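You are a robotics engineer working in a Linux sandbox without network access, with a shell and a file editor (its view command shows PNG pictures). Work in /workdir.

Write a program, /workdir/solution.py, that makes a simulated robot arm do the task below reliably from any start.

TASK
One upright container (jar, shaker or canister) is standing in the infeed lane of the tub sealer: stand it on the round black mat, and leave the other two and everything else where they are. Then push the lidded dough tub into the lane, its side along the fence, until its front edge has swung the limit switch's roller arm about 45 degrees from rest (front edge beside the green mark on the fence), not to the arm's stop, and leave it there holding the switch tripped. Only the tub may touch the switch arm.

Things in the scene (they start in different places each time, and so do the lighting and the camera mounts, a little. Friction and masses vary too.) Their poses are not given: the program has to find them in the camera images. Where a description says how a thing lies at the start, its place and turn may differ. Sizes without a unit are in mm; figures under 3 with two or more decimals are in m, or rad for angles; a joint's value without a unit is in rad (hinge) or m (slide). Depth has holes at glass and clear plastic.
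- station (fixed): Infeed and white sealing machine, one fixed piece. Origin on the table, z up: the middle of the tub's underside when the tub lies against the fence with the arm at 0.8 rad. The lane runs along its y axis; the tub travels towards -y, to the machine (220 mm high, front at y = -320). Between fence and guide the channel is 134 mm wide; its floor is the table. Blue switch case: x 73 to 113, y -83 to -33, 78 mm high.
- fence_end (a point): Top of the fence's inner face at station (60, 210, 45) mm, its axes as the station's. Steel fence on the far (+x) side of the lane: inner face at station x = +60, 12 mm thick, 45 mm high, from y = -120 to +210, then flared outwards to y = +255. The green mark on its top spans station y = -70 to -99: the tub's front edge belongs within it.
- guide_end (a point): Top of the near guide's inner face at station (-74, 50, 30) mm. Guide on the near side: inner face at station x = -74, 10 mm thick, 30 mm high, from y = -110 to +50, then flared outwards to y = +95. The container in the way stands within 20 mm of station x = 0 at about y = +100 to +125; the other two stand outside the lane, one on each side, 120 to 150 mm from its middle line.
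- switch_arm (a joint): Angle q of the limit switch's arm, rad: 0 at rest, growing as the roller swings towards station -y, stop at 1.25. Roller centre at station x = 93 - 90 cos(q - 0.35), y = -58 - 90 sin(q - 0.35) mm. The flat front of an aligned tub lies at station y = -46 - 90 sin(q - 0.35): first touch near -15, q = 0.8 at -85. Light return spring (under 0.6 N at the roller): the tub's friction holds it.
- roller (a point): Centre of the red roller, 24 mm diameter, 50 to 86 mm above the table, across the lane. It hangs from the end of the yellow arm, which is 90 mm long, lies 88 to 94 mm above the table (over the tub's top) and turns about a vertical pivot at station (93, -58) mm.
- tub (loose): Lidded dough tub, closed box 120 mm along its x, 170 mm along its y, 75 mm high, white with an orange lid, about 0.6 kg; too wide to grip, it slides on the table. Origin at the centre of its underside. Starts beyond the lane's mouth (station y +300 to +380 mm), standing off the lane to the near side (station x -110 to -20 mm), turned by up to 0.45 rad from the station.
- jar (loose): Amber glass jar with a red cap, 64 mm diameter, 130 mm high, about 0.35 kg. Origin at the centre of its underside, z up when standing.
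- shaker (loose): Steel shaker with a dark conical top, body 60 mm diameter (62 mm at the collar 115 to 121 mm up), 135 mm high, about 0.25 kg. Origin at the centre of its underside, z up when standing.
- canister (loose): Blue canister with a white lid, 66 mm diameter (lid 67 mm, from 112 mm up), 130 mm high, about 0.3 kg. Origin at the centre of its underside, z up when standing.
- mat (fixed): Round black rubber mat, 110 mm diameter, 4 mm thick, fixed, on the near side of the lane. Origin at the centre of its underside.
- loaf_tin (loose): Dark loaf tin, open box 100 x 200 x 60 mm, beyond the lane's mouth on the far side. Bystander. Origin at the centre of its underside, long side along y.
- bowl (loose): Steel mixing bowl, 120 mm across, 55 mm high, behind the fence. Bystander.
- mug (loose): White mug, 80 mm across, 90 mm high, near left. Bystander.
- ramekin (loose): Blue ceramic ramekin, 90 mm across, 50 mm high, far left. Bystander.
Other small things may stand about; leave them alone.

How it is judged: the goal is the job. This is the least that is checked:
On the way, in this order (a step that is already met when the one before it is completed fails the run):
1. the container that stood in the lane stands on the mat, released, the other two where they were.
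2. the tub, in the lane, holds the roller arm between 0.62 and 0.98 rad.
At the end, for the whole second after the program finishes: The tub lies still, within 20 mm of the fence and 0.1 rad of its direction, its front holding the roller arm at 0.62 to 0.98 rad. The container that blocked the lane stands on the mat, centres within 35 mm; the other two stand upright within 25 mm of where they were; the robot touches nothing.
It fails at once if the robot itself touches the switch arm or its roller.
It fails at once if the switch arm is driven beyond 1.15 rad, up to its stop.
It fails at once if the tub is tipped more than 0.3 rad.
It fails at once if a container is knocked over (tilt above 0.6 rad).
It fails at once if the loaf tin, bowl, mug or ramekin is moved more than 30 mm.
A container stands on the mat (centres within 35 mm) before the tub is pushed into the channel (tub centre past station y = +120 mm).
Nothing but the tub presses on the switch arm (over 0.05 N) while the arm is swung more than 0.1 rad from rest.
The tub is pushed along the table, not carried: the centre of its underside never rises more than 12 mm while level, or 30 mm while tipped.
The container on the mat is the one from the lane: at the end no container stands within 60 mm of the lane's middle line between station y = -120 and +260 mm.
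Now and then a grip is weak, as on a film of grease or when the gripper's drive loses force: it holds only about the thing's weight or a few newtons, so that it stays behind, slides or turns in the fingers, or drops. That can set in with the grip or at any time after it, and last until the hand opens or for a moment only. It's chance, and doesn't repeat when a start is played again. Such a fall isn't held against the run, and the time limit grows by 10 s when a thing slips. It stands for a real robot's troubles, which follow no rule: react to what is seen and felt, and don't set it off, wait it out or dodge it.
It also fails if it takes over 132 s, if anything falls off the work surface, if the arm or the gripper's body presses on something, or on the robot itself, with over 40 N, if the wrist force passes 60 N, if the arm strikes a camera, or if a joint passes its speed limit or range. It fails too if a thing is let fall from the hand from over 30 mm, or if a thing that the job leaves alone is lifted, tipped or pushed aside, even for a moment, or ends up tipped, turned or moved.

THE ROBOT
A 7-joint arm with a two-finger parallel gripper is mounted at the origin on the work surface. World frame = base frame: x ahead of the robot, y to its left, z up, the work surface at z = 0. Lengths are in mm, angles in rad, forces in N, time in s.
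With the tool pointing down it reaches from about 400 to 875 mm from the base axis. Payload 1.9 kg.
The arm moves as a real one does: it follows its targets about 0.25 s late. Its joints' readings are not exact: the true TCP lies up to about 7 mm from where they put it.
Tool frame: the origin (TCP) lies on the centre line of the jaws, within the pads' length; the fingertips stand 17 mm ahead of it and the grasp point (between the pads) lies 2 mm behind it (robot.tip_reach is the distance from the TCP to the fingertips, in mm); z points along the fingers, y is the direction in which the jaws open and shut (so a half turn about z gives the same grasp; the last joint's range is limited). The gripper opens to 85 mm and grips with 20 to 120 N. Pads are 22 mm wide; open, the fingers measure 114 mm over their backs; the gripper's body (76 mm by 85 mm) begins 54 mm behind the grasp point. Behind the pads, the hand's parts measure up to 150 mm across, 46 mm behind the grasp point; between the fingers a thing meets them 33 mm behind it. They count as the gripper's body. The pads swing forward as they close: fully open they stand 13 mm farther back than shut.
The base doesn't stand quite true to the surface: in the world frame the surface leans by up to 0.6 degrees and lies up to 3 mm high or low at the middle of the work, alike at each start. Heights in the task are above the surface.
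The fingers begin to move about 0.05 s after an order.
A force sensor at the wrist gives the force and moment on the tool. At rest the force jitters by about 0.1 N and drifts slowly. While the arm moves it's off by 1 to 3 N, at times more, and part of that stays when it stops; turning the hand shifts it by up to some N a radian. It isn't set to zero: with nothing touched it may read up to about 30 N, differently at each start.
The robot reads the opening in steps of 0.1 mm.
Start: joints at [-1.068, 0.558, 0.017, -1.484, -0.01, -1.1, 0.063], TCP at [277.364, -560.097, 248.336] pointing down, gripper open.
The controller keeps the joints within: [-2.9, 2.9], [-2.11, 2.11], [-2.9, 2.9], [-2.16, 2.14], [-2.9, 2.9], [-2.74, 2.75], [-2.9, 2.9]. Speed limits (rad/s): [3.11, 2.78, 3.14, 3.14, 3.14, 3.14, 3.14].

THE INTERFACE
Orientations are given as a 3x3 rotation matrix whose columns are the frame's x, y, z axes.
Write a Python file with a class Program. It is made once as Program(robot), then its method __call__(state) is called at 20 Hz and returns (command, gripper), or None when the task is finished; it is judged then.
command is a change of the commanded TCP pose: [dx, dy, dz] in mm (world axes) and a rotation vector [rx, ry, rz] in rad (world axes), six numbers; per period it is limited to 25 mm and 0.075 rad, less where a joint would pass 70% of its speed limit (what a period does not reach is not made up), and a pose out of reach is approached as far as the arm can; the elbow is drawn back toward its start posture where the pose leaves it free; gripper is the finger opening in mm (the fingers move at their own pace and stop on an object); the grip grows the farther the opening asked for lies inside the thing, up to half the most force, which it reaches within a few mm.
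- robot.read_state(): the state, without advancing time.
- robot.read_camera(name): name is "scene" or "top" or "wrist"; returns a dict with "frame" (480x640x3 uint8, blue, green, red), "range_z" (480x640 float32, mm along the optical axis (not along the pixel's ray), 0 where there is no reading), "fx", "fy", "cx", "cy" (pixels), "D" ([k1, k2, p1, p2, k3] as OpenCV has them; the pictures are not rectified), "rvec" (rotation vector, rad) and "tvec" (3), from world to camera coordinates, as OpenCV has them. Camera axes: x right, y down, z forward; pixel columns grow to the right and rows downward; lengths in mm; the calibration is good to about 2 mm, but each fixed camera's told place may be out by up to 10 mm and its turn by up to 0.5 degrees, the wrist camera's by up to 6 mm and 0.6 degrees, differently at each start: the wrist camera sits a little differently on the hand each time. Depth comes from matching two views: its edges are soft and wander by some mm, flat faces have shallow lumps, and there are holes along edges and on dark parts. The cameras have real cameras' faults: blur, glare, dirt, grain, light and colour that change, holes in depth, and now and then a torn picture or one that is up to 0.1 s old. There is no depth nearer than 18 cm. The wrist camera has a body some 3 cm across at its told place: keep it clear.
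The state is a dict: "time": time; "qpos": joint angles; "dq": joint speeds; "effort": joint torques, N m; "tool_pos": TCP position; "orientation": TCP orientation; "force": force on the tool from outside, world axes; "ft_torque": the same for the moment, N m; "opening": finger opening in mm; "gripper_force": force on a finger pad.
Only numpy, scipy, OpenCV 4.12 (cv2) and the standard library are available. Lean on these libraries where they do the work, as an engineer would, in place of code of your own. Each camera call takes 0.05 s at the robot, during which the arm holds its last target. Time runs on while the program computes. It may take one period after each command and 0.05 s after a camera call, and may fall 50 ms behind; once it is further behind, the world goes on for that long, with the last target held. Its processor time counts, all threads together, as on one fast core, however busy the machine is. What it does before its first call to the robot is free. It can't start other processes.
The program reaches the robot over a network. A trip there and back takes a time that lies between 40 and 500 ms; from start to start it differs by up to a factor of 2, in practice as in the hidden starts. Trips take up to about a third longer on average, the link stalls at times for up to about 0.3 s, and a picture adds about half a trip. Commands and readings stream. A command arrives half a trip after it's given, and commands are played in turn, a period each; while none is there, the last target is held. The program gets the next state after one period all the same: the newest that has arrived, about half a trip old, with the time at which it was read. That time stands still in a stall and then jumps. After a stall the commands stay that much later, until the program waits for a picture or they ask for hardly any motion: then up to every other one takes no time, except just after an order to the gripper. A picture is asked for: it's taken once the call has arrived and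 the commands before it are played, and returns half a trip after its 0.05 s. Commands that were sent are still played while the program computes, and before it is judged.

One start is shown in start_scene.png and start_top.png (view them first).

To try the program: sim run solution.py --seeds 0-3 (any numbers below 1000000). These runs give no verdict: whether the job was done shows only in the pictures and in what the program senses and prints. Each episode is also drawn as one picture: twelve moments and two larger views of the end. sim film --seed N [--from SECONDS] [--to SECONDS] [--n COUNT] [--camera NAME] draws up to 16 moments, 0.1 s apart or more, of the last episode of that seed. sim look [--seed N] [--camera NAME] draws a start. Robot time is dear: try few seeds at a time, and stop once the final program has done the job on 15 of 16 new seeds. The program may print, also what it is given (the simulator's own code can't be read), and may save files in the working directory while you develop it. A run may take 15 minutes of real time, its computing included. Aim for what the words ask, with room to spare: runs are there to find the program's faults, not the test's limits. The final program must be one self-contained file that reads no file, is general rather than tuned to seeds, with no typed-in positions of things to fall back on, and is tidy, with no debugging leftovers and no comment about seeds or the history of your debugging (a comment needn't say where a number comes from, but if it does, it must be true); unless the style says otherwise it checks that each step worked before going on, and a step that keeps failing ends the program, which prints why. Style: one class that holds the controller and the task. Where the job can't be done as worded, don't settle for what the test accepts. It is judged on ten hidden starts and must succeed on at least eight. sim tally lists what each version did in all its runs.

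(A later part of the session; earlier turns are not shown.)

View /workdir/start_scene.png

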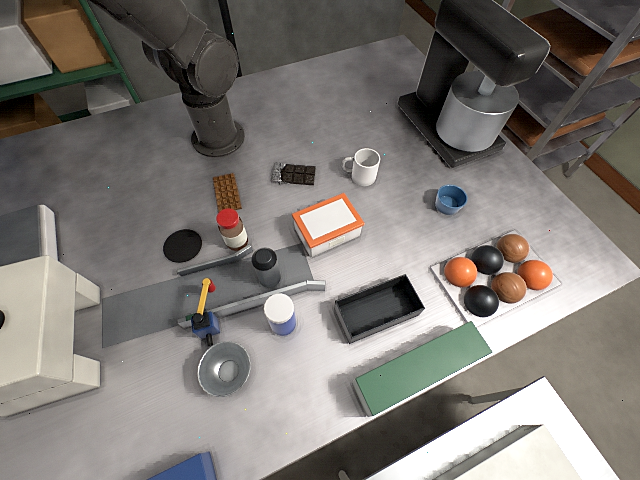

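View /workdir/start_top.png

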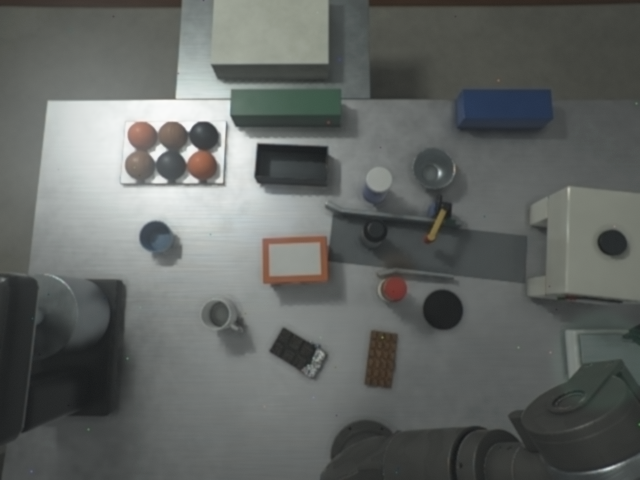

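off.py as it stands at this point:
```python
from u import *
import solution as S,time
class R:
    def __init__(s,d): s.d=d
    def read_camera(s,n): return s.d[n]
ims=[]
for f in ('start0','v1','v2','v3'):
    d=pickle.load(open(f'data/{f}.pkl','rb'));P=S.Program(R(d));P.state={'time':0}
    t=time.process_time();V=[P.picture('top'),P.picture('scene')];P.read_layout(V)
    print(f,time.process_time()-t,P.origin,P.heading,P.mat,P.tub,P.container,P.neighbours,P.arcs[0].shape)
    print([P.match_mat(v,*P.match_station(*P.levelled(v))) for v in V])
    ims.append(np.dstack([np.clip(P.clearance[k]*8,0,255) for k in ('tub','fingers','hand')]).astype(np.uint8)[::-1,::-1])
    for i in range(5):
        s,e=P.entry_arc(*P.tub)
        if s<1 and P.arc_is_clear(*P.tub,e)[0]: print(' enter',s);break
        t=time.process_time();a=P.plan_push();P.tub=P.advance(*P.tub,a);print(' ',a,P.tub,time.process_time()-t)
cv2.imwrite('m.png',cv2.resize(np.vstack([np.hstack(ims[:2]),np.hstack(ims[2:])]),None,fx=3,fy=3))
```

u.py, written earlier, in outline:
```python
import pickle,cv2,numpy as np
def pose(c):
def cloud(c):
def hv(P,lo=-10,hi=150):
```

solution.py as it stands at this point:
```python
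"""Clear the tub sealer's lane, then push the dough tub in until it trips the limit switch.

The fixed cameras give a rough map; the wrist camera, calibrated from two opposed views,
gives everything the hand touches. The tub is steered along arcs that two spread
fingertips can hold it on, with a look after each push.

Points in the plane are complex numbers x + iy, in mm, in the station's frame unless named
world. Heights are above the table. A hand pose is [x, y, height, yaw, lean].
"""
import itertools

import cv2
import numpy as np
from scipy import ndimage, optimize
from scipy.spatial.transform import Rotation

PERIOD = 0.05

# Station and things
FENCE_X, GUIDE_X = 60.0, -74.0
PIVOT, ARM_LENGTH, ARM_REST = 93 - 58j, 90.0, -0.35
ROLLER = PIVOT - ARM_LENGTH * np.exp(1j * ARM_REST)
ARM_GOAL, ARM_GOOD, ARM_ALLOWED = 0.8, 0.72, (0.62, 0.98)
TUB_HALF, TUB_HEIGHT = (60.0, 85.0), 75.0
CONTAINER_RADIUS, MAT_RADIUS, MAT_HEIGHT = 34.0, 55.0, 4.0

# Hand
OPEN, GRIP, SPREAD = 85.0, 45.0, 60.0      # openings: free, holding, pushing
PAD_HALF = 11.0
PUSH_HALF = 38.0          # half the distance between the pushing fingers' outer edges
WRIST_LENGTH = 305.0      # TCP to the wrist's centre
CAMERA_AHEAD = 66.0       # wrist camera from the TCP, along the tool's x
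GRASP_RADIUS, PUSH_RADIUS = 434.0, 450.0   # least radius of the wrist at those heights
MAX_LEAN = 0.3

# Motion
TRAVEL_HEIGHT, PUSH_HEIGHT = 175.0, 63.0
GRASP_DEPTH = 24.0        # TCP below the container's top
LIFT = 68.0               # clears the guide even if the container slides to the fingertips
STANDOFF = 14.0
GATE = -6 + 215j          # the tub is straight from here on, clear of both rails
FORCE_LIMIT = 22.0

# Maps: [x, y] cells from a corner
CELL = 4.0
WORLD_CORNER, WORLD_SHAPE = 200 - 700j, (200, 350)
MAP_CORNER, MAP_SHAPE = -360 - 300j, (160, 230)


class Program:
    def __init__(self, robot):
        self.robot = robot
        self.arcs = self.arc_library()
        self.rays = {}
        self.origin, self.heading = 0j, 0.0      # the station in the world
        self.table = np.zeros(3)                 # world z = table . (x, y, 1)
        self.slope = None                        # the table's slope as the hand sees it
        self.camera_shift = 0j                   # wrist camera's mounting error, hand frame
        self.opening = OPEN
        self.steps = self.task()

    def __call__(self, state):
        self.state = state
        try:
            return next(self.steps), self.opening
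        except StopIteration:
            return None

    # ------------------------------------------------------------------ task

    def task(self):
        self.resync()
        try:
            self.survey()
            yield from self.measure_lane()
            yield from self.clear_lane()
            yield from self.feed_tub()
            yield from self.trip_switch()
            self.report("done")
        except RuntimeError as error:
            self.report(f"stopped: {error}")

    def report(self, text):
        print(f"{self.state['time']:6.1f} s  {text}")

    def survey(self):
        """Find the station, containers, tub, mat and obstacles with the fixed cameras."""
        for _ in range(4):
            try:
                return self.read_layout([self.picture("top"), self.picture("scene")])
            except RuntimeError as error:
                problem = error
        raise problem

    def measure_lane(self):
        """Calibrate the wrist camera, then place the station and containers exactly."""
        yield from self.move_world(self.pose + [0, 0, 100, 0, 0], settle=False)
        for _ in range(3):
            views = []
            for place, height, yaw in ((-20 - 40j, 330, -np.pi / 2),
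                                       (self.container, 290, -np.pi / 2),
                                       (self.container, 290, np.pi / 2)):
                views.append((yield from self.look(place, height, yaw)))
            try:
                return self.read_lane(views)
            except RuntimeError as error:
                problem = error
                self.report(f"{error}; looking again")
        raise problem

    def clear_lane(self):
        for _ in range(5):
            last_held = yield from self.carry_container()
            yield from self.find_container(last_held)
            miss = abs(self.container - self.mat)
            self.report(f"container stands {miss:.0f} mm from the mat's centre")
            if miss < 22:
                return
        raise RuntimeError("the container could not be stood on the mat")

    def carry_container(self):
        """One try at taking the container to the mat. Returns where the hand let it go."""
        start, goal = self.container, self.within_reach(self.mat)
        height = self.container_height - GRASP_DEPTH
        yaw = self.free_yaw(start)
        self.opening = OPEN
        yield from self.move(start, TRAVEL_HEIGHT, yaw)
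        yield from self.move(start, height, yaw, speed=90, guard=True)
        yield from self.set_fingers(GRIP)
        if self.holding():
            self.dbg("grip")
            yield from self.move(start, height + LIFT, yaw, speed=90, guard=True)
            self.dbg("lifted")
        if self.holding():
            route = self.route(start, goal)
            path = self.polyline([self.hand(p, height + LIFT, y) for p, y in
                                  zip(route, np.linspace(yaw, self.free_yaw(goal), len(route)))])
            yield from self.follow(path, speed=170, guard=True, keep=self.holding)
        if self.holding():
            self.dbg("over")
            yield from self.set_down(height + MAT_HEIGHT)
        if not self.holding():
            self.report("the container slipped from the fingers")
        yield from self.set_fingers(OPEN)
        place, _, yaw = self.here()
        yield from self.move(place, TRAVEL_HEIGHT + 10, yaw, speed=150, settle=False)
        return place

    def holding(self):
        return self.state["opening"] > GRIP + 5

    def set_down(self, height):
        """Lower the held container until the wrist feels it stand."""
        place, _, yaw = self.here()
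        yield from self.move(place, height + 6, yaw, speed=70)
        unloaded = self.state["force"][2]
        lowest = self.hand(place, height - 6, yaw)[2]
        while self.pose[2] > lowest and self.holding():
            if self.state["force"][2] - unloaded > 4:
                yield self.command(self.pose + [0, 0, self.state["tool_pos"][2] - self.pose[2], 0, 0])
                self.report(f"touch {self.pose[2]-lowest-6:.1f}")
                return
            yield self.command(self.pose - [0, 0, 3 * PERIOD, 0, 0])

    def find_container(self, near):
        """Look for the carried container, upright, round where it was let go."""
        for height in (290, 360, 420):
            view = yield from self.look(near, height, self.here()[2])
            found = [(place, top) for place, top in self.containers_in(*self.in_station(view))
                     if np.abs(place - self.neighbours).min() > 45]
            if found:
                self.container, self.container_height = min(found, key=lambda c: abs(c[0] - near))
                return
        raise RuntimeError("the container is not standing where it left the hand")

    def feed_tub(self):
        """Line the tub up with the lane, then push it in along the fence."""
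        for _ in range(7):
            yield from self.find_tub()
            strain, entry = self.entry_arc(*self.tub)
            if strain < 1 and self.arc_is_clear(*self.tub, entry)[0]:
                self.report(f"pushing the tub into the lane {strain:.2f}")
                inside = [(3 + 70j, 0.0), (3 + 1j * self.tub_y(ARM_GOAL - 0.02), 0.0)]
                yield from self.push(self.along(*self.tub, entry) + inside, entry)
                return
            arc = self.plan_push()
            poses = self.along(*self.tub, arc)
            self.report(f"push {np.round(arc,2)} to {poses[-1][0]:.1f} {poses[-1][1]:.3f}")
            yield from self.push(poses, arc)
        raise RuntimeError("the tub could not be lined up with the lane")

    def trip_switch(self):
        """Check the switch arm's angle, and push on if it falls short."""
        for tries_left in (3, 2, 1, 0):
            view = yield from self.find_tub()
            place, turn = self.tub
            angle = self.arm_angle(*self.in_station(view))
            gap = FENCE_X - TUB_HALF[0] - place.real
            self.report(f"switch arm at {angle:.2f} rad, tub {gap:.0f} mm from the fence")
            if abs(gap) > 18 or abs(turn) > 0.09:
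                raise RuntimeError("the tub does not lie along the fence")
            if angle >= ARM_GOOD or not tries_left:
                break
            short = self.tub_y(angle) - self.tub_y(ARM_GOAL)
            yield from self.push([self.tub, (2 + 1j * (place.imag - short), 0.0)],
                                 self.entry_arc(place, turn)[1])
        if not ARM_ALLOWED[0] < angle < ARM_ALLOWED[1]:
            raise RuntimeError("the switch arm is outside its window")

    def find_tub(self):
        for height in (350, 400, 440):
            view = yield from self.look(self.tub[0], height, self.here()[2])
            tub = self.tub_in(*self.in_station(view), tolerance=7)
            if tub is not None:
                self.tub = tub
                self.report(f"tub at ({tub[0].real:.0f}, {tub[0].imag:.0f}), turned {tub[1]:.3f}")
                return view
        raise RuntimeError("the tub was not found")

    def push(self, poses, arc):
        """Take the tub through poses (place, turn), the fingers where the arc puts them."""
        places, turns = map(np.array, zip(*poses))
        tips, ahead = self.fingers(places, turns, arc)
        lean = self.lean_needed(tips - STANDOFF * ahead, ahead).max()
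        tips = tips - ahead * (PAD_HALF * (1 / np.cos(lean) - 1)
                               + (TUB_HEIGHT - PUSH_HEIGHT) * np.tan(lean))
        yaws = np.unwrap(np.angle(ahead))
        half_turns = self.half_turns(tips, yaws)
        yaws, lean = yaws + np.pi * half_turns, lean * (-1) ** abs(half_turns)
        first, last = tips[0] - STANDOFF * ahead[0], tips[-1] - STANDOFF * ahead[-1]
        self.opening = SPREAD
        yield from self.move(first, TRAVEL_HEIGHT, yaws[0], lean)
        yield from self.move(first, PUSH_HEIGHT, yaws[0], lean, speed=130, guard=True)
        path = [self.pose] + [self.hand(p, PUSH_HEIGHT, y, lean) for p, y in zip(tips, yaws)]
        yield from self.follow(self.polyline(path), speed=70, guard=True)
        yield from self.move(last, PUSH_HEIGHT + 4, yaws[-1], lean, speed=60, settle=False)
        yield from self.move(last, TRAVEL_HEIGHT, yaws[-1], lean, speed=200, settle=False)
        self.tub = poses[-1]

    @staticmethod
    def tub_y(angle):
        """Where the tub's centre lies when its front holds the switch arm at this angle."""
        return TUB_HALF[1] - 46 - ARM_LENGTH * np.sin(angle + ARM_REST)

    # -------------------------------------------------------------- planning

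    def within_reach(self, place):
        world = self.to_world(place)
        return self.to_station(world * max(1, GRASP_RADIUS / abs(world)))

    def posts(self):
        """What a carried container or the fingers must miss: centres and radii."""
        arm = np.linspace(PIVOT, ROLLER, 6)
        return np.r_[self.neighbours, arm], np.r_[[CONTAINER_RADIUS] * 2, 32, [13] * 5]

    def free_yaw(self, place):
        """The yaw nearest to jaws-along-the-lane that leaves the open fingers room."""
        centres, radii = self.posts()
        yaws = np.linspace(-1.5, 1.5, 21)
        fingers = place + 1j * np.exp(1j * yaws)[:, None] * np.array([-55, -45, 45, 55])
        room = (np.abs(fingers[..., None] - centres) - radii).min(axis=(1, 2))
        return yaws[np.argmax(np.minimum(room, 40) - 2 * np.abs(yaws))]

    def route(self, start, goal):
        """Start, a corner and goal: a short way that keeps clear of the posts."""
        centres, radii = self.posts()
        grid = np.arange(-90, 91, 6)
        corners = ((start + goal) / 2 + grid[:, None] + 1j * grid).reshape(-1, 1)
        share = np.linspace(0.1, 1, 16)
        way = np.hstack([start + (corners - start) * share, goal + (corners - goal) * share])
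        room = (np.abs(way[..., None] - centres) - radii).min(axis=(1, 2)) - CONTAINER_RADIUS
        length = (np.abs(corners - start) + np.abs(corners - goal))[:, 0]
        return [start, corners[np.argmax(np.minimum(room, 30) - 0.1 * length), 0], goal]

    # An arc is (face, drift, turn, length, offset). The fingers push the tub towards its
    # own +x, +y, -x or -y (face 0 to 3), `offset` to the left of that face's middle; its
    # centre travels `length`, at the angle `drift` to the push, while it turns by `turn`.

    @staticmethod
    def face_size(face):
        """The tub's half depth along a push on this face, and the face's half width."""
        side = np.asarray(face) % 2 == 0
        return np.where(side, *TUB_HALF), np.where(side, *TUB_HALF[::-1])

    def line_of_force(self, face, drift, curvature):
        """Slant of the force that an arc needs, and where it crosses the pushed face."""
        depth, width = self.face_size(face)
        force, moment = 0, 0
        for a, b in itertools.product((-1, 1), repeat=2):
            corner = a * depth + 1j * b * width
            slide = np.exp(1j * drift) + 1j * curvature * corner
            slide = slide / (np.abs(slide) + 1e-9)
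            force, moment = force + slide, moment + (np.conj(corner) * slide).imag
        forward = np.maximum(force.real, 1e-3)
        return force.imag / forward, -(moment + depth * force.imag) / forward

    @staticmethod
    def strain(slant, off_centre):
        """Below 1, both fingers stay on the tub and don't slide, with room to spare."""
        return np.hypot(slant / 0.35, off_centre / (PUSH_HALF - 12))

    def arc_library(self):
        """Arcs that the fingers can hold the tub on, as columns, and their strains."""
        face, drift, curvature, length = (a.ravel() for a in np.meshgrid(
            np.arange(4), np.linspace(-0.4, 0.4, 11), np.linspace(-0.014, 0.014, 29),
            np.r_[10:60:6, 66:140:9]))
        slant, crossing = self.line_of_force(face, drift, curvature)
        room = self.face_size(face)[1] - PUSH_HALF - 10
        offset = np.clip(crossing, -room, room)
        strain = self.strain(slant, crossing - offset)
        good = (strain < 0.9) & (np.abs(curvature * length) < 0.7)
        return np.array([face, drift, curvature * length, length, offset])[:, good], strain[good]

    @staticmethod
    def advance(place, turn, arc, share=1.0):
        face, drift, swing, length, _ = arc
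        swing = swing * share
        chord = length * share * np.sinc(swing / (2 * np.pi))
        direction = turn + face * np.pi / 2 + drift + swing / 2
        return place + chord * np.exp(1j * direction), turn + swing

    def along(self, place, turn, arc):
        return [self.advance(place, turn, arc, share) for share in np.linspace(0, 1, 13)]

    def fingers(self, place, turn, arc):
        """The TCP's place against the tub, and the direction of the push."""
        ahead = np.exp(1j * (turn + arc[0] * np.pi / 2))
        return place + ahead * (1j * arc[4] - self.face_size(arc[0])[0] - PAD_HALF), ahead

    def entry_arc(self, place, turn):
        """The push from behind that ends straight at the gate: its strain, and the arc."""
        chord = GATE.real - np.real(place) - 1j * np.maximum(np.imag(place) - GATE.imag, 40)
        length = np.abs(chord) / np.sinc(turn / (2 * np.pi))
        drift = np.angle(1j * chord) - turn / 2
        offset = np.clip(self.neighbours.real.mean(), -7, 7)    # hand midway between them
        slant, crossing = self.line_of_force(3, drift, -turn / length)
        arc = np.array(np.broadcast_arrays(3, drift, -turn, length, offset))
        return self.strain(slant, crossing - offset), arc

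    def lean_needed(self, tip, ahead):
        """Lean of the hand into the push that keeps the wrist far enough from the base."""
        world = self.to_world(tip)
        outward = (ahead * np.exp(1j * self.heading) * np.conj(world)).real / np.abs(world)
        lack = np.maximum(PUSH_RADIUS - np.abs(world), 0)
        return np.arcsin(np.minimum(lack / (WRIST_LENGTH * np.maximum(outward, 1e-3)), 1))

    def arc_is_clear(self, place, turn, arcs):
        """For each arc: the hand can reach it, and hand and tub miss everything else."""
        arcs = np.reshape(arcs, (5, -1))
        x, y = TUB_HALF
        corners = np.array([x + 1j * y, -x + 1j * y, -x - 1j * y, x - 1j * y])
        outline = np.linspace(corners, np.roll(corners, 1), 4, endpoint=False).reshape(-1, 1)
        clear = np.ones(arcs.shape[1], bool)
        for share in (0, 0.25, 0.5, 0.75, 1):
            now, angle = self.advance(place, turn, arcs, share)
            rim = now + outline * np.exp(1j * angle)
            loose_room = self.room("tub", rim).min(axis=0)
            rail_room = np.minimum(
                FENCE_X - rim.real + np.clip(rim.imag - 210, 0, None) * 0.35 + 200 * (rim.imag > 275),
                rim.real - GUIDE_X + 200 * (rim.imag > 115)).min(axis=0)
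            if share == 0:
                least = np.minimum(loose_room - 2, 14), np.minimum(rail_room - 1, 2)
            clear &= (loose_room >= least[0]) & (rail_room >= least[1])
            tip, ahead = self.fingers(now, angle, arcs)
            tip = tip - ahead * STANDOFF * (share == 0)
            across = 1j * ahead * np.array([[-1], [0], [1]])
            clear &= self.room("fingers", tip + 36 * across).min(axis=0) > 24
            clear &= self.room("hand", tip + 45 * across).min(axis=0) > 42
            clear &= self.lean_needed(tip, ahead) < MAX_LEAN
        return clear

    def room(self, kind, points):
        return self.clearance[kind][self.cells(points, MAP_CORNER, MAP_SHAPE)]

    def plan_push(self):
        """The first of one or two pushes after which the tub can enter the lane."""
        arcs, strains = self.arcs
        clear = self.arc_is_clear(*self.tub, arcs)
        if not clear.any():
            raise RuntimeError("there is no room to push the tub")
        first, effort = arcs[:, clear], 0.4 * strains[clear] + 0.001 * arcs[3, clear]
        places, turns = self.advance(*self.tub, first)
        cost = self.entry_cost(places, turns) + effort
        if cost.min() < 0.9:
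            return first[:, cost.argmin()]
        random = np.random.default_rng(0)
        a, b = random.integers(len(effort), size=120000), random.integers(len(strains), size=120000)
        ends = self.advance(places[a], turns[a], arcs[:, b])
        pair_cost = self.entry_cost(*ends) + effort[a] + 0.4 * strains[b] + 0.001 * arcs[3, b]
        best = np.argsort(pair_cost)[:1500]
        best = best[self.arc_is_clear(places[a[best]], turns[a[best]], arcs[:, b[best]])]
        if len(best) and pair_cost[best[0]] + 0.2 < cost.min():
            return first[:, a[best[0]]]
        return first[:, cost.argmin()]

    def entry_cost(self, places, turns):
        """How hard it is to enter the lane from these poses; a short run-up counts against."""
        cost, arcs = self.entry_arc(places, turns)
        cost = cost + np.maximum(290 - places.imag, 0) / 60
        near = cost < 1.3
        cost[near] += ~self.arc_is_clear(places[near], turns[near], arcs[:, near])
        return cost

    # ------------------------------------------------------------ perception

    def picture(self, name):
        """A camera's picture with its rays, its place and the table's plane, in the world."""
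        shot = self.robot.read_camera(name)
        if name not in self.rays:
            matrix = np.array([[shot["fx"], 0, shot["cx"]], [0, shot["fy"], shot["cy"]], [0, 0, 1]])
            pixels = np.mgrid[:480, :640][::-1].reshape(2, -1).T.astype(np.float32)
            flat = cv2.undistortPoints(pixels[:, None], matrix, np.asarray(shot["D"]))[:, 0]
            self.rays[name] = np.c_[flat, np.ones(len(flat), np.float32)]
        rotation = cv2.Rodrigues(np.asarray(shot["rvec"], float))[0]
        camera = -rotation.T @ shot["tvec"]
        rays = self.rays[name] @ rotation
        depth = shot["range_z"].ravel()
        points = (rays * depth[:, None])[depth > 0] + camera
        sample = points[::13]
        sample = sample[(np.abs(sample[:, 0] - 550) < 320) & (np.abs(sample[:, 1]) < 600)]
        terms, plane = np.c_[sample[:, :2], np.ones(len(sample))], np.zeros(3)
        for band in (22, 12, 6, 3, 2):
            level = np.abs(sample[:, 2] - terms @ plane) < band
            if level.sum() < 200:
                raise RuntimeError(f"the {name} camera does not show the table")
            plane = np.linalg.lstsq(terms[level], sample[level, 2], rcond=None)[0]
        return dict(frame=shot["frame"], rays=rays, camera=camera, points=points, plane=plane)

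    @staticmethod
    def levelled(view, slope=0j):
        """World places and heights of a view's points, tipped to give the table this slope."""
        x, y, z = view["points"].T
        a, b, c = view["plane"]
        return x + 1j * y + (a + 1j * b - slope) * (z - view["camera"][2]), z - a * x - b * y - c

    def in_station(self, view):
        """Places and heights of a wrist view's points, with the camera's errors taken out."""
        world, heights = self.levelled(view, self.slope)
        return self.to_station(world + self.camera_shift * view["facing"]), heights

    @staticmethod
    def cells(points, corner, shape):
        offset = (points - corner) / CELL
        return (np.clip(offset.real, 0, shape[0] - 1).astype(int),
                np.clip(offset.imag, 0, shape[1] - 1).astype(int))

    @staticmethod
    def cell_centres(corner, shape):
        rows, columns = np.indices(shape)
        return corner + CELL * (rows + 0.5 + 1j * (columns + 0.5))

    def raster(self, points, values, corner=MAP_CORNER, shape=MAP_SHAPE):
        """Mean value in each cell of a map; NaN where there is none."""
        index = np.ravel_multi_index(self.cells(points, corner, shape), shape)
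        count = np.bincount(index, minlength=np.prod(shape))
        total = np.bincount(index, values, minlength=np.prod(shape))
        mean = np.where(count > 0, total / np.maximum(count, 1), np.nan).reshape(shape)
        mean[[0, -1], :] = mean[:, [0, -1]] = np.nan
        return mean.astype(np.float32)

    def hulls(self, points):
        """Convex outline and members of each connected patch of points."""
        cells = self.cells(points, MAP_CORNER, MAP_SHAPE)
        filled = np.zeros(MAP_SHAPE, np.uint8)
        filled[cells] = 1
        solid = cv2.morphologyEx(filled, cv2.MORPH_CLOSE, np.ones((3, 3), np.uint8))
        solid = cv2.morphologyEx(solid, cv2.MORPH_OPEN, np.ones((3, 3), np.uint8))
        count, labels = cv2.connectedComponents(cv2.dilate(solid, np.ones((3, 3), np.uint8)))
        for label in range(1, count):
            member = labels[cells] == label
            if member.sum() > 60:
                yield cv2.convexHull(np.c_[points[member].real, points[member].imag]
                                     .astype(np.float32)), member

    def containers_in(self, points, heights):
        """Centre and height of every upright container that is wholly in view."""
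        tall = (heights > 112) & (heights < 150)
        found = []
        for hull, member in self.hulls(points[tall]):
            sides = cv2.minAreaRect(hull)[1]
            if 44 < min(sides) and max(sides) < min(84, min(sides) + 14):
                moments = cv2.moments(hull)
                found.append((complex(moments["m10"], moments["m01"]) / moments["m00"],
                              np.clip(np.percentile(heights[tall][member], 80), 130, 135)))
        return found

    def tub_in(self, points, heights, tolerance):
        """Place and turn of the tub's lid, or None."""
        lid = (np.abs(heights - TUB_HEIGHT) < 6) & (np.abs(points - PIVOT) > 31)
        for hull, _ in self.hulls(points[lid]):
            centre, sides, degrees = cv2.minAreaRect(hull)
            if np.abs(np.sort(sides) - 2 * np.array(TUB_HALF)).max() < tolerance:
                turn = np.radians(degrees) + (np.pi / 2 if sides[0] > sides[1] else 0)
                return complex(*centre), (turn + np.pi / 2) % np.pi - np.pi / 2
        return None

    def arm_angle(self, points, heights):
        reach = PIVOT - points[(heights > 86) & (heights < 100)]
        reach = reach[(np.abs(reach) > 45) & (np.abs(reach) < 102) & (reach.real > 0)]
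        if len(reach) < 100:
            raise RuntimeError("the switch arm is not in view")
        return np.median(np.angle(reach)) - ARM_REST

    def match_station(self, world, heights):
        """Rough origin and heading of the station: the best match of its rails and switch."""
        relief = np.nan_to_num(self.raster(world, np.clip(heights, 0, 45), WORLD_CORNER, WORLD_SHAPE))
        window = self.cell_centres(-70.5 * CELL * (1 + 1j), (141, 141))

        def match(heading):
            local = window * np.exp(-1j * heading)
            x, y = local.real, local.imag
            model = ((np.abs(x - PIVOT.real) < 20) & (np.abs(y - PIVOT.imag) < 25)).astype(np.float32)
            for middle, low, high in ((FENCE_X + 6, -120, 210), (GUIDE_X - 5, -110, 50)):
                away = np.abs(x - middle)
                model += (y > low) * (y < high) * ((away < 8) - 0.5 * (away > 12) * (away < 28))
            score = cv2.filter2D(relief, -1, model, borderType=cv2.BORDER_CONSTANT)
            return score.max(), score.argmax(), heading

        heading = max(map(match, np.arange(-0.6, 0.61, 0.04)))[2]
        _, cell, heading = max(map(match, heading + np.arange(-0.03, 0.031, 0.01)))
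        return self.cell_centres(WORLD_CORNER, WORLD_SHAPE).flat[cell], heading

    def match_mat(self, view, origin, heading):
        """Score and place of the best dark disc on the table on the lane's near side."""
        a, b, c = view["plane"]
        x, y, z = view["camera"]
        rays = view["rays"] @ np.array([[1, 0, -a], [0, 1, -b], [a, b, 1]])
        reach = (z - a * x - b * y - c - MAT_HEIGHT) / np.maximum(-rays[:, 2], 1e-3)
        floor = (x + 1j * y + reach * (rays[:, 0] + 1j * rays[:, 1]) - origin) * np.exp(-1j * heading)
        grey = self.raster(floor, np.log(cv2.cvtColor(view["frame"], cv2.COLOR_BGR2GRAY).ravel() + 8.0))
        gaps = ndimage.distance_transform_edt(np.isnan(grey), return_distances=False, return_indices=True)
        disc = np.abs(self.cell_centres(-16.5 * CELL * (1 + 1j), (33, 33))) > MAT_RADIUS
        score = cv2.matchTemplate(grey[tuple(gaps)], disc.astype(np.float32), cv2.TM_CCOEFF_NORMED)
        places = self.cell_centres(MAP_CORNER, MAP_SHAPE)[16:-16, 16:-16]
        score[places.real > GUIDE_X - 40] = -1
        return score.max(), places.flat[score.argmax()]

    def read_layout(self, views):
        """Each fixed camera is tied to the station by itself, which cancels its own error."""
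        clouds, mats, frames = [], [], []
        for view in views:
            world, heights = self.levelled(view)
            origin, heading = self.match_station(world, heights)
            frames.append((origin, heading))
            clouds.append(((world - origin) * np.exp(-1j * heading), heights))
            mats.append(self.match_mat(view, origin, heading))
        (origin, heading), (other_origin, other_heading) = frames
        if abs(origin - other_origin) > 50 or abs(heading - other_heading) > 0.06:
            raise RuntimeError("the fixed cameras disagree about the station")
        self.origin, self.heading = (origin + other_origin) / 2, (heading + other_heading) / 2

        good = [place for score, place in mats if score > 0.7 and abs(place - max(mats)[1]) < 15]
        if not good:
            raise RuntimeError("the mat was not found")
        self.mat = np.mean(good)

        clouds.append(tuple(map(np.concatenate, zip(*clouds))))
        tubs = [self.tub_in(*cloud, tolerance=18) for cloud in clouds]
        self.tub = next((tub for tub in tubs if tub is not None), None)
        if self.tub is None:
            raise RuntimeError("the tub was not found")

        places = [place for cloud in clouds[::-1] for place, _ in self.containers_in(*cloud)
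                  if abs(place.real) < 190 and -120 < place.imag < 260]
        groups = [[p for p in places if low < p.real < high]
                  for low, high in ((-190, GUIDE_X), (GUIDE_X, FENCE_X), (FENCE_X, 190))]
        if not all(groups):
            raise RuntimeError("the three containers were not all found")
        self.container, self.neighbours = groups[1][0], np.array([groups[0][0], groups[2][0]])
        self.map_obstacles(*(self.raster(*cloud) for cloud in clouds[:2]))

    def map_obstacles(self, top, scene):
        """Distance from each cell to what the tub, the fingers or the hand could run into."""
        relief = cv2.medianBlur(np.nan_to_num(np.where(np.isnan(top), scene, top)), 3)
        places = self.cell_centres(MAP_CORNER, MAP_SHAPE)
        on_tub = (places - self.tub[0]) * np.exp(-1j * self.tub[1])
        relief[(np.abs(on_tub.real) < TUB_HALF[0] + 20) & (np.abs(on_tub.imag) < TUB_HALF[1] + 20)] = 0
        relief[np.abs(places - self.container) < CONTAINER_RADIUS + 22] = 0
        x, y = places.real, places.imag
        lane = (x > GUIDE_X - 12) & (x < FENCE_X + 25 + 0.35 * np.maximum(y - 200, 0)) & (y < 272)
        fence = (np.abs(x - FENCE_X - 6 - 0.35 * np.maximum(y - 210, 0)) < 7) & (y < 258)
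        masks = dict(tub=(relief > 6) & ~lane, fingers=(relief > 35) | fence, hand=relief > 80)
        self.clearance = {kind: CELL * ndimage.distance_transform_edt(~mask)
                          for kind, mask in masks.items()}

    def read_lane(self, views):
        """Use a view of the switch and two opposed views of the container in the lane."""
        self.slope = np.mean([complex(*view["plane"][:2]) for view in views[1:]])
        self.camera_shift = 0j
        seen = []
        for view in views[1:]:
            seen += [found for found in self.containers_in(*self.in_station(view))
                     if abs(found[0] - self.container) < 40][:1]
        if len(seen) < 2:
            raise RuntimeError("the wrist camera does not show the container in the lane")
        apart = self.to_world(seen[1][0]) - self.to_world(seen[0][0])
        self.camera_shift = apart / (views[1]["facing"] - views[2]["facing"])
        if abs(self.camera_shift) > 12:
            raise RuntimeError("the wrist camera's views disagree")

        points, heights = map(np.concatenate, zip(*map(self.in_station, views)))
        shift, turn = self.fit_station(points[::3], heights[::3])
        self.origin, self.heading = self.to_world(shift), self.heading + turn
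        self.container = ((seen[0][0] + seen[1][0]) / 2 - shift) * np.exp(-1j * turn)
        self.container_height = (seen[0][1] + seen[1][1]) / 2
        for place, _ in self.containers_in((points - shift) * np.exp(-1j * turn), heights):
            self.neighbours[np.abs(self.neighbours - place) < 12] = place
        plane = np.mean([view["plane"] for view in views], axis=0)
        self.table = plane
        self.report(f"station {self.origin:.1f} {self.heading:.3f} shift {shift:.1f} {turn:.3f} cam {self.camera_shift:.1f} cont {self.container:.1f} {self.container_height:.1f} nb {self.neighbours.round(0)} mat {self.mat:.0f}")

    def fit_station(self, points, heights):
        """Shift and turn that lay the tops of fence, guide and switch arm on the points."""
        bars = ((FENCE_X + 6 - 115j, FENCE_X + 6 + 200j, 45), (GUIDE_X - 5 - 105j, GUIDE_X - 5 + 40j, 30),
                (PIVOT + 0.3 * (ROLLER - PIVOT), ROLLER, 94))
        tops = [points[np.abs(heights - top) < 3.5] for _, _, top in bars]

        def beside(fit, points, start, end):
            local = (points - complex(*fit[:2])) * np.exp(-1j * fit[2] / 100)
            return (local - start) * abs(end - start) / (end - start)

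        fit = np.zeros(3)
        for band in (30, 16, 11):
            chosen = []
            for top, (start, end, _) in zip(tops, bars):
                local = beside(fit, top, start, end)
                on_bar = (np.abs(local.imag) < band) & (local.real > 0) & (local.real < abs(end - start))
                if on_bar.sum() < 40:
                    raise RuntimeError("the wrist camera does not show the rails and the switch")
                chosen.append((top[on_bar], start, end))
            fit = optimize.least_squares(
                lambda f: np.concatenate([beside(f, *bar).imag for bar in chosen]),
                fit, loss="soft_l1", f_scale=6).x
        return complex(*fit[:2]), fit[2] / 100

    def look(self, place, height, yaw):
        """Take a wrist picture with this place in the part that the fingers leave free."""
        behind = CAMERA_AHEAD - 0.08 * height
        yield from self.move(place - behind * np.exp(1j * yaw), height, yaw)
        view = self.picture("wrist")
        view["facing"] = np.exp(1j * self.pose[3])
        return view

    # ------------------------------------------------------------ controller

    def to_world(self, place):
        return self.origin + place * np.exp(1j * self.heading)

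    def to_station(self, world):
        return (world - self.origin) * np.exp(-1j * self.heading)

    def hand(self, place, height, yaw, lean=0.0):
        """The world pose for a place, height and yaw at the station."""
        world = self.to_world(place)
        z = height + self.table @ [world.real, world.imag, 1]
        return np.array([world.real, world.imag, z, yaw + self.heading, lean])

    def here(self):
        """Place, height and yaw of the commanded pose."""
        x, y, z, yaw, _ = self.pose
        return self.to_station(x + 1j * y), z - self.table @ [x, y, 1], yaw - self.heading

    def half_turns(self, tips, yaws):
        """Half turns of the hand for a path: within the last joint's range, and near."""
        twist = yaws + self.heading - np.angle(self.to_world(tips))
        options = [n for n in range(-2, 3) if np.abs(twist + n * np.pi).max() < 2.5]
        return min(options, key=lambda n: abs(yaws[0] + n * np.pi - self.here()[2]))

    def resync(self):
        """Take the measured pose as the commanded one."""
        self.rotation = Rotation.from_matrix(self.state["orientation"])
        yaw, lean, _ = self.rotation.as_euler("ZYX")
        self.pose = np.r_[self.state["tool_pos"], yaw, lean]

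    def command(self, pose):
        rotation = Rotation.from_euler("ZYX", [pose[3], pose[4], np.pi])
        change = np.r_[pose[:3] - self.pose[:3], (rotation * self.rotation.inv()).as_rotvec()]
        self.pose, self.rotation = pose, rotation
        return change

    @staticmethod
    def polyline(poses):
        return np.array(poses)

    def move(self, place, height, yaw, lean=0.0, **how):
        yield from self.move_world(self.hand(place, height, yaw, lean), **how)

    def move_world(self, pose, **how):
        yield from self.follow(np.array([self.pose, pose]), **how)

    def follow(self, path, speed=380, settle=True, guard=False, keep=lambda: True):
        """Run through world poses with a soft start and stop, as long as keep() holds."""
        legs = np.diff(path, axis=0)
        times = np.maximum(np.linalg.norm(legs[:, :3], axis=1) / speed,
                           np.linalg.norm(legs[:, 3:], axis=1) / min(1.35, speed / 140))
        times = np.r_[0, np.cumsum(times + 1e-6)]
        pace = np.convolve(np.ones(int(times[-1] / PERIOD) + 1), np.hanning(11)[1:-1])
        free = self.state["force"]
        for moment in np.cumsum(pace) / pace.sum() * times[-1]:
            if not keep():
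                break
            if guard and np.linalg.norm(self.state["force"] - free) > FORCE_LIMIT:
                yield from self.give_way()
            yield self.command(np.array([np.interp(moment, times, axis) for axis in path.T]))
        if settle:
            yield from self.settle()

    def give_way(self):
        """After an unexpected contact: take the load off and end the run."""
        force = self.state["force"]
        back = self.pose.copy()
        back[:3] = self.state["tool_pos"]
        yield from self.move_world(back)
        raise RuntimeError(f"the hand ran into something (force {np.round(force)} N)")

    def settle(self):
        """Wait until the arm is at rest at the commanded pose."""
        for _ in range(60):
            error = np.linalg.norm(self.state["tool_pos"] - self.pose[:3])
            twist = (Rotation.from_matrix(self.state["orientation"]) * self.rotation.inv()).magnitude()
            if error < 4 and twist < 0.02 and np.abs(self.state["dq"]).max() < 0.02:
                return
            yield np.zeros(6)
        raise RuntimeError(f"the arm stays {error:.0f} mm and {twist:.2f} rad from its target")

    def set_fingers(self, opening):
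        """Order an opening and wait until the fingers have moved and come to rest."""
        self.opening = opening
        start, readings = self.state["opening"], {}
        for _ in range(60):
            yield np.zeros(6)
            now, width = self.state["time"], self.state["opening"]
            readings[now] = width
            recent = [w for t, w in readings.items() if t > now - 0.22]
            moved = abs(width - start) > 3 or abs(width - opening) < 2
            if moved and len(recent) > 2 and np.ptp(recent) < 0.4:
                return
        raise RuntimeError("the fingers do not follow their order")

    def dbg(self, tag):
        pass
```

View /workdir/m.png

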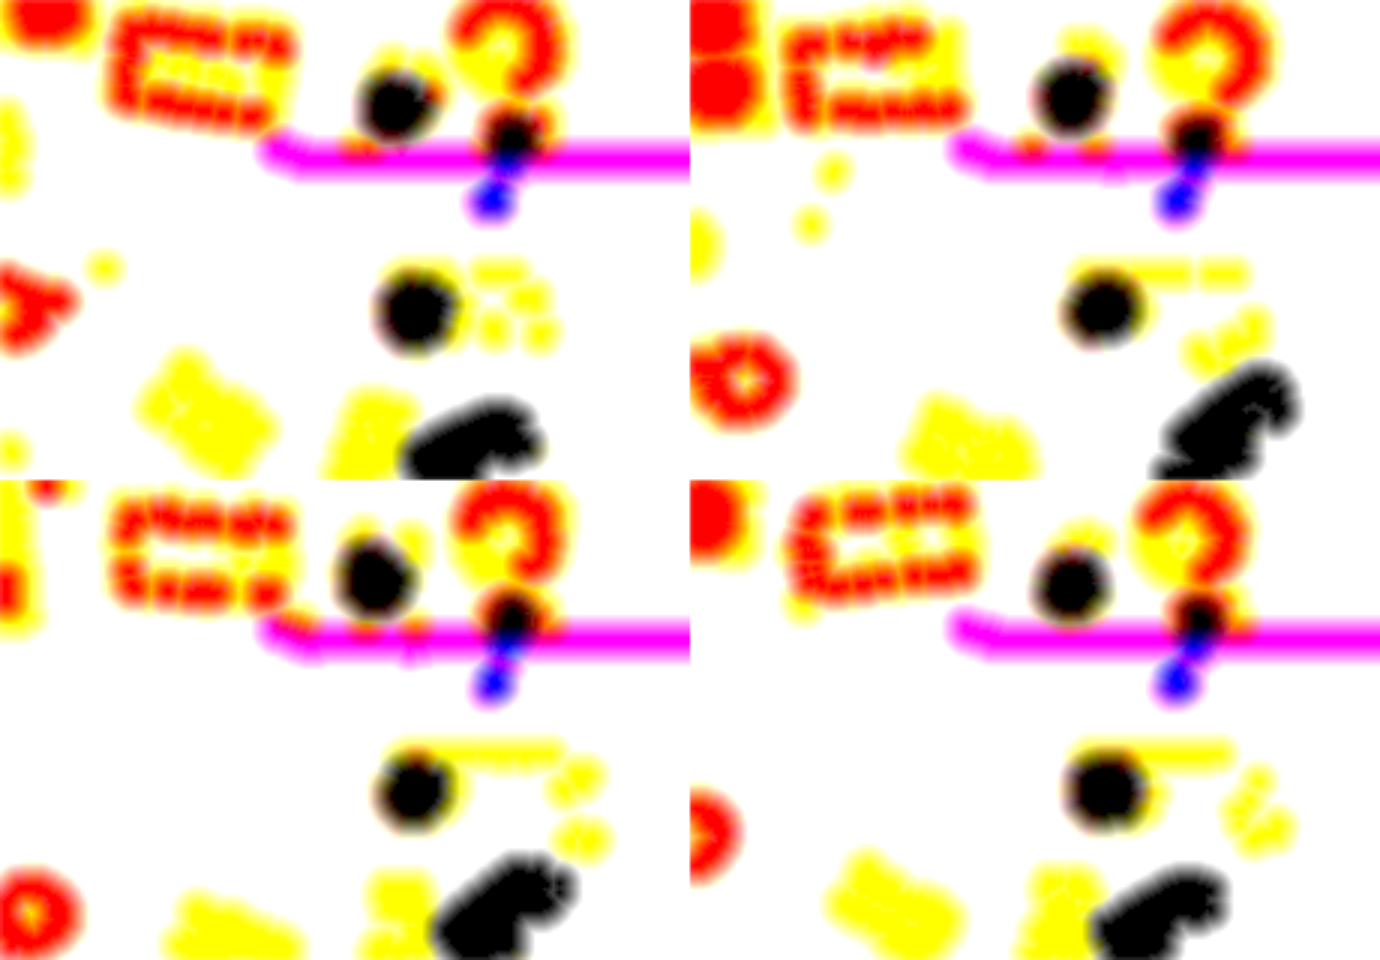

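```bash
cd /workdir; python3 - <<'E'
s=open('solution.py').read()
a=s.index("        relief = cv2.medianBlur(np.nan_to_num(np.where");b=s.index("        x, y = places.real, places.imag")
s=s[:a]+'''        places = self.cell_centres(MAP_CORNER, MAP_SHAPE)
        on_tub = (places - self.tub[0]) * np.exp(-1j * self.tub[1])
        stays = (np.abs(on_tub.real) > TUB_HALF[0] + 20) | (np.abs(on_tub.imag) > TUB_HALF[1] + 20)
        stays &= np.abs(places - self.container) > CONTAINER_RADIUS + 22
        low, high = (cv2.medianBlur(np.nan_to_num(pick(top, scene)), 3) * stays
                     for pick in (np.fmin, np.fmax))
        flat_things = ndimage.binary_opening(low > 5.5, np.ones((4, 4)))
'''+s[b:]
s=s.replace('''masks = dict(tub=(relief > 6) & ~lane, fingers=(relief > 35) | fence, hand=relief > 80)''','''masks = dict(tub=(flat_things | (high > 16)) & ~lane, fingers=(high > 30) | fence, hand=high > 64)''')
s=s.replace('''            origin, heading = self.match_station(world, heights)
''','''            world, heights = world[heights < 260], heights[heights < 260]    # not the arm
            origin, heading = self.match_station(world, heights)
''')
open('solution.py','w').write(s)
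E
python3 off.py | grep -v float32; cat solution.py dev_tail.py > dev.py; sim run dev.py --seeds 2
```

View /workdir/m.png

```text
start0 1.4013955990000002 (592-128j) 0.13500000000000068 (-164-86j) ((-82.58499145507812+326.42388916015625j), np.float64(-0.09152419139248025)) (1.8505583766171865+97.96127443047386j) [-138.255+70.752j  133.284+97.378j] (5, 5752)
  [ 0.     0.     0.075 75.    -3.652] (np.complex128(-7.711964080301925+322.37499458001173j), np.float64(-0.016524191392480306)) 0.05953531600000028
 enter 0.07399516797463176
v1 1.4569561610000004 (568-100j) -0.11999999999999955 (-162-90j) ((-51.05271911621094+356.17340087890625j), np.float64(-0.40337782503772424)) (-6.977537392930828+113.40390176611518j) [-135.356 +68.582j  145.51 +111.76j ] (5, 5752)
  [  0.      0.      0.348  58.    -35.77 ] (np.complex128(5.143576365771025+343.05228669531624j), np.float64(-0.055377825037724204)) 0.06287536000000049
 enter 0.20828915247543453
v2 1.4251658699999998 (572-170j) -0.12999999999999956 (-158-152j) ((-54.33075714111328+323.2372131347656j), np.float64(-0.3254426794234817)) (12.220247715037727+114.07718609877325j) [-136.212 +72.328j  144.207+125.294j] (5, 5752)
  [  0.      0.      0.312  52.    -35.77 ] (np.complex128(-3.283092896443904+314.5038187333358j), np.float64(-0.013442679423481707)) 0.06109928600000103
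 enter 0.13724814538851401
v3 1.3470625509999987 (582-154j) 0.030000000000000582 (-150-134j) ((-99.26496887207031+332.3966064453125j), np.float64(-0.3106465558811653)) (8.181086872750411+102.57307711801207j) [-136.477 +67.037j  136.622+113.902j] (5, 5752)
  [  0.      0.      0.42   84.    -25.699] (np.complex128(-16.302981015249188+324.0184595225138j), np.float64(0.10935344411883463)) 0.06503169900000039
 enter 0.18571123211608442
seed 2: ran (15.27 s, 0.51 s of it while the program computed)
  peaks (forces smoothed over 0.04 s; joint_speed as a share of its limit): {'wrist_N': 1.65, 'joint_speed': 0.42}
  printed:
      13.7 s  stopped: the arm stays 1 mm and 0.00 rad from its target
    /workdir/data/r4_5149.pkl
seed 2 drawn, picture: /workdir/pics/film_5_2.png
1 run
```

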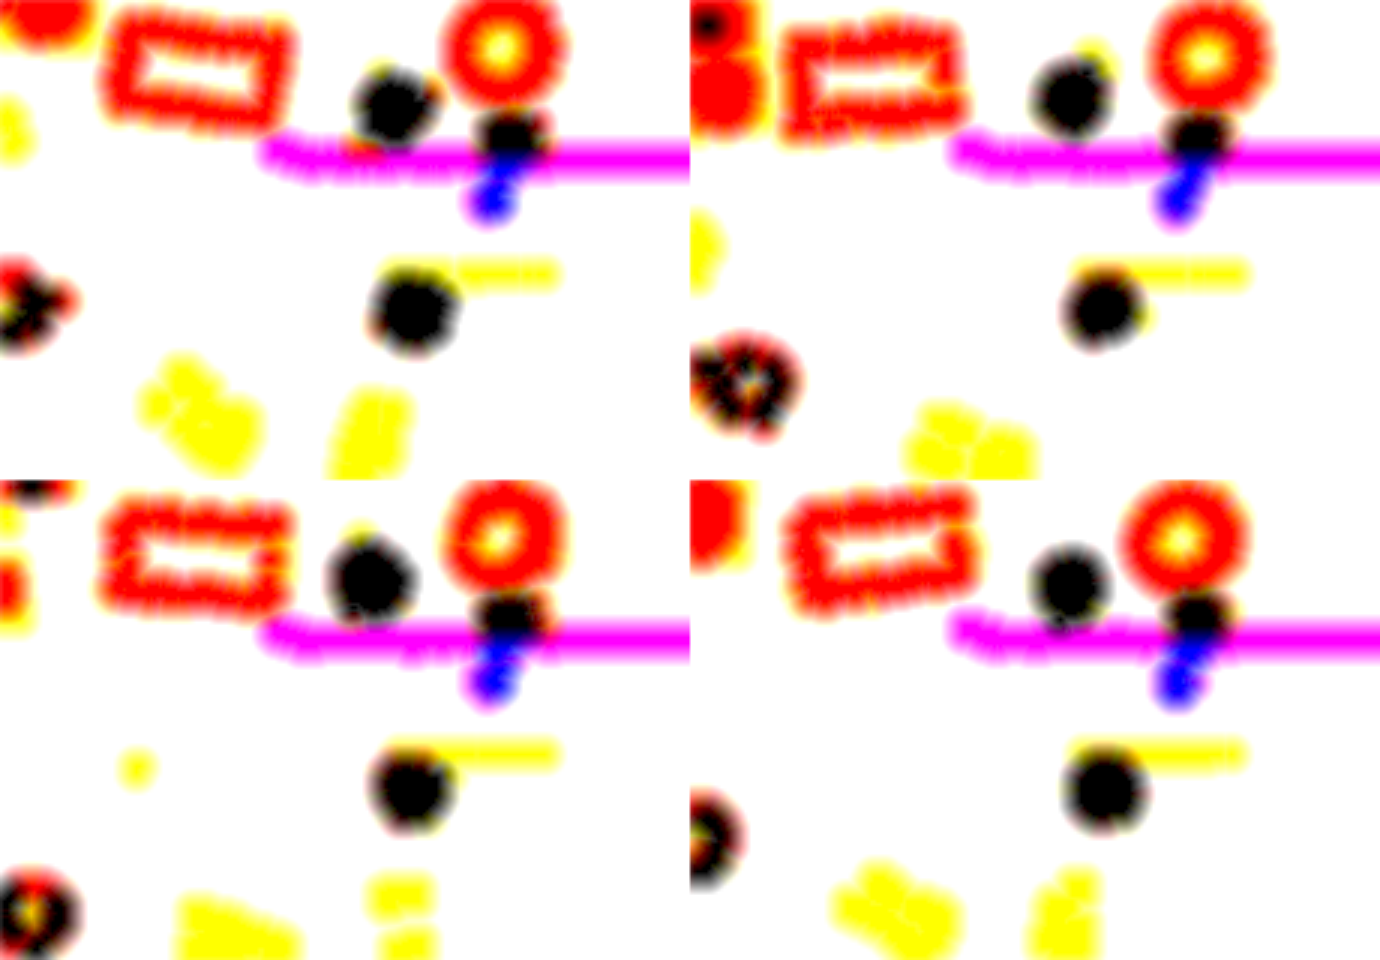

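```bash
cd /workdir; python3 -c "
from u import *
import glob
d=pickle.load(open(glob.glob('data/r4_*')[0],'rb'))
for s,p,o in d['log'][-66::2]: print(round(s['time'],2),s['tool_pos']-p[:3],s['dq'],np.arctan2(s['orientation'][1,0],s['orientation'][0,0])-p[3])
"
```

```text
10.46 [ 6.474 21.443  0.7  ] [-0.151 -0.021  0.119 -0.035 -0.038  0.001 -1.33 ] -0.6900726203077141
10.56 [ 6.166 18.83   0.72 ] [-0.148 -0.017  0.113 -0.034 -0.037 -0.    -1.332] -0.597973763197416
10.66 [ 5.779 15.44   0.687] [-0.146 -0.015  0.11  -0.031 -0.033 -0.002 -1.331] -0.47147330718536695
10.76 [ 5.358 11.829  0.707] [-0.134 -0.012  0.098 -0.029 -0.03  -0.003 -1.284] -0.339701636250306
10.85 [5.016 8.748 0.691] [-0.105 -0.009  0.065 -0.02  -0.02  -0.001 -1.123] -0.2285955420452348
10.96 [4.682 5.809 0.742] [-0.039 -0.002 -0.    -0.003 -0.001 -0.001 -0.791] -0.12576308542446668
11.05 [4.678 5.233 0.776] [-0.002 -0.002 -0.002 -0.001 -0.    -0.001 -0.498] -0.06689096937783923
11.15 [4.33  3.873 0.712] [ 0.026 -0.    -0.089 -0.001 -0.    -0.001 -0.282] -0.030761818468974633
11.26 [3.012 0.231 0.523] [ 0.079 -0.    -0.142  0.001 -0.002 -0.002 -0.153] -0.014451015689602498
11.36 [ 1.781 -1.73   0.413] [ 0.1   -0.001 -0.133  0.001 -0.001 -0.002 -0.095] -0.005997517437955624
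11.46 [ 0.235 -1.112  0.02 ] [ 0.103 -0.001 -0.132  0.001  0.055  0.001 -0.071] -0.0024715920668141322
11.56 [-1.201 -0.71  -0.298] [ 0.098  0.001 -0.129 -0.003  0.052  0.    -0.055] -0.0005244628912806082
11.66 [-2.349 -0.438 -0.581] [ 0.094  0.001 -0.125  0.008  0.049 -0.003 -0.05 ] 0.0003617154914181686
11.76 [-1.647 -0.386  0.725] [ 0.09  -0.    -0.123  0.055  0.046  0.004 -0.046] 0.0004429806750441134
11.86 [-0.742 -0.337  2.189] [ 0.085  0.002 -0.117  0.038  0.045 -0.    -0.044] 0.0002730299624853494
11.95 [-0.336 -0.327  2.808] [ 0.082  0.018 -0.113  0.034  0.042  0.001 -0.042] 0.0001110968668180945
12.06 [-0.118 -0.304  2.128] [ 0.077  0.031 -0.109  0.026  0.041  0.    -0.04 ] 4.803833039956906e-05
12.16 [-0.015 -0.31   1.356] [ 0.075  0.024 -0.105  0.026  0.041  0.001 -0.041] -1.5440573042591055e-05
12.26 [ 0.104 -0.346  1.011] [ 0.07   0.016 -0.102  0.025  0.037  0.    -0.036] -0.00012356592760842666
12.36 [ 0.181 -0.289  0.933] [ 0.071  0.012 -0.095  0.023  0.038  0.    -0.038] -5.6145448164901524e-05
12.45 [ 0.214 -0.331  0.948] [ 0.068  0.012 -0.093  0.023  0.037  0.    -0.033] -0.00014491704957775298
12.55 [ 0.286 -0.284  0.952] [ 0.066  0.014 -0.089  0.024  0.034 -0.001 -0.033] -9.202300968569332e-05
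12.65 [ 0.321 -0.262  0.945] [ 0.061  0.012 -0.087  0.02   0.032 -0.    -0.032] -7.311053426906078e-05
12.75 [ 0.355 -0.269  0.939] [ 0.062  0.01  -0.084  0.021  0.031 -0.003 -0.031] -4.769353572608992e-05
12.86 [ 0.348 -0.267  0.874] [ 0.058  0.013 -0.08   0.018  0.031 -0.002 -0.031] -0.00010600920561931737
12.96 [ 0.408 -0.29   0.904] [ 0.055  0.011 -0.077  0.019  0.03  -0.    -0.028] -0.00015040766233354042
13.06 [ 0.483 -0.271  0.939] [ 0.054  0.01  -0.075  0.018  0.029  0.001 -0.028] -0.0001292067599940605
13.16 [ 0.465 -0.295  0.911] [ 0.051  0.011 -0.071  0.019  0.029  0.003 -0.029] -0.00010050577362719082
13.24 [ 0.519 -0.276  0.911] [ 0.05   0.012 -0.071  0.013  0.029  0.002 -0.026] -8.271585659813674e-05
13.36 [ 0.525 -0.281  0.928] [ 0.047  0.01  -0.067  0.016  0.027 -0.001 -0.025] -0.00010794701407901286
13.46 [ 0.193 -0.309  0.908] [ 0.046  0.009 -0.063  0.014  0.027 -0.004 -0.025] -0.00012106463611982754
13.55 [ 0.168 -0.301  0.922] [ 0.045  0.01  -0.063  0.016  0.024 -0.    -0.024] -0.00014652865853848063
13.66 [ 0.105 -0.324  0.92 ] [ 0.043  0.008 -0.058  0.016  0.025 -0.004 -0.021] -0.00012772583311626562
```

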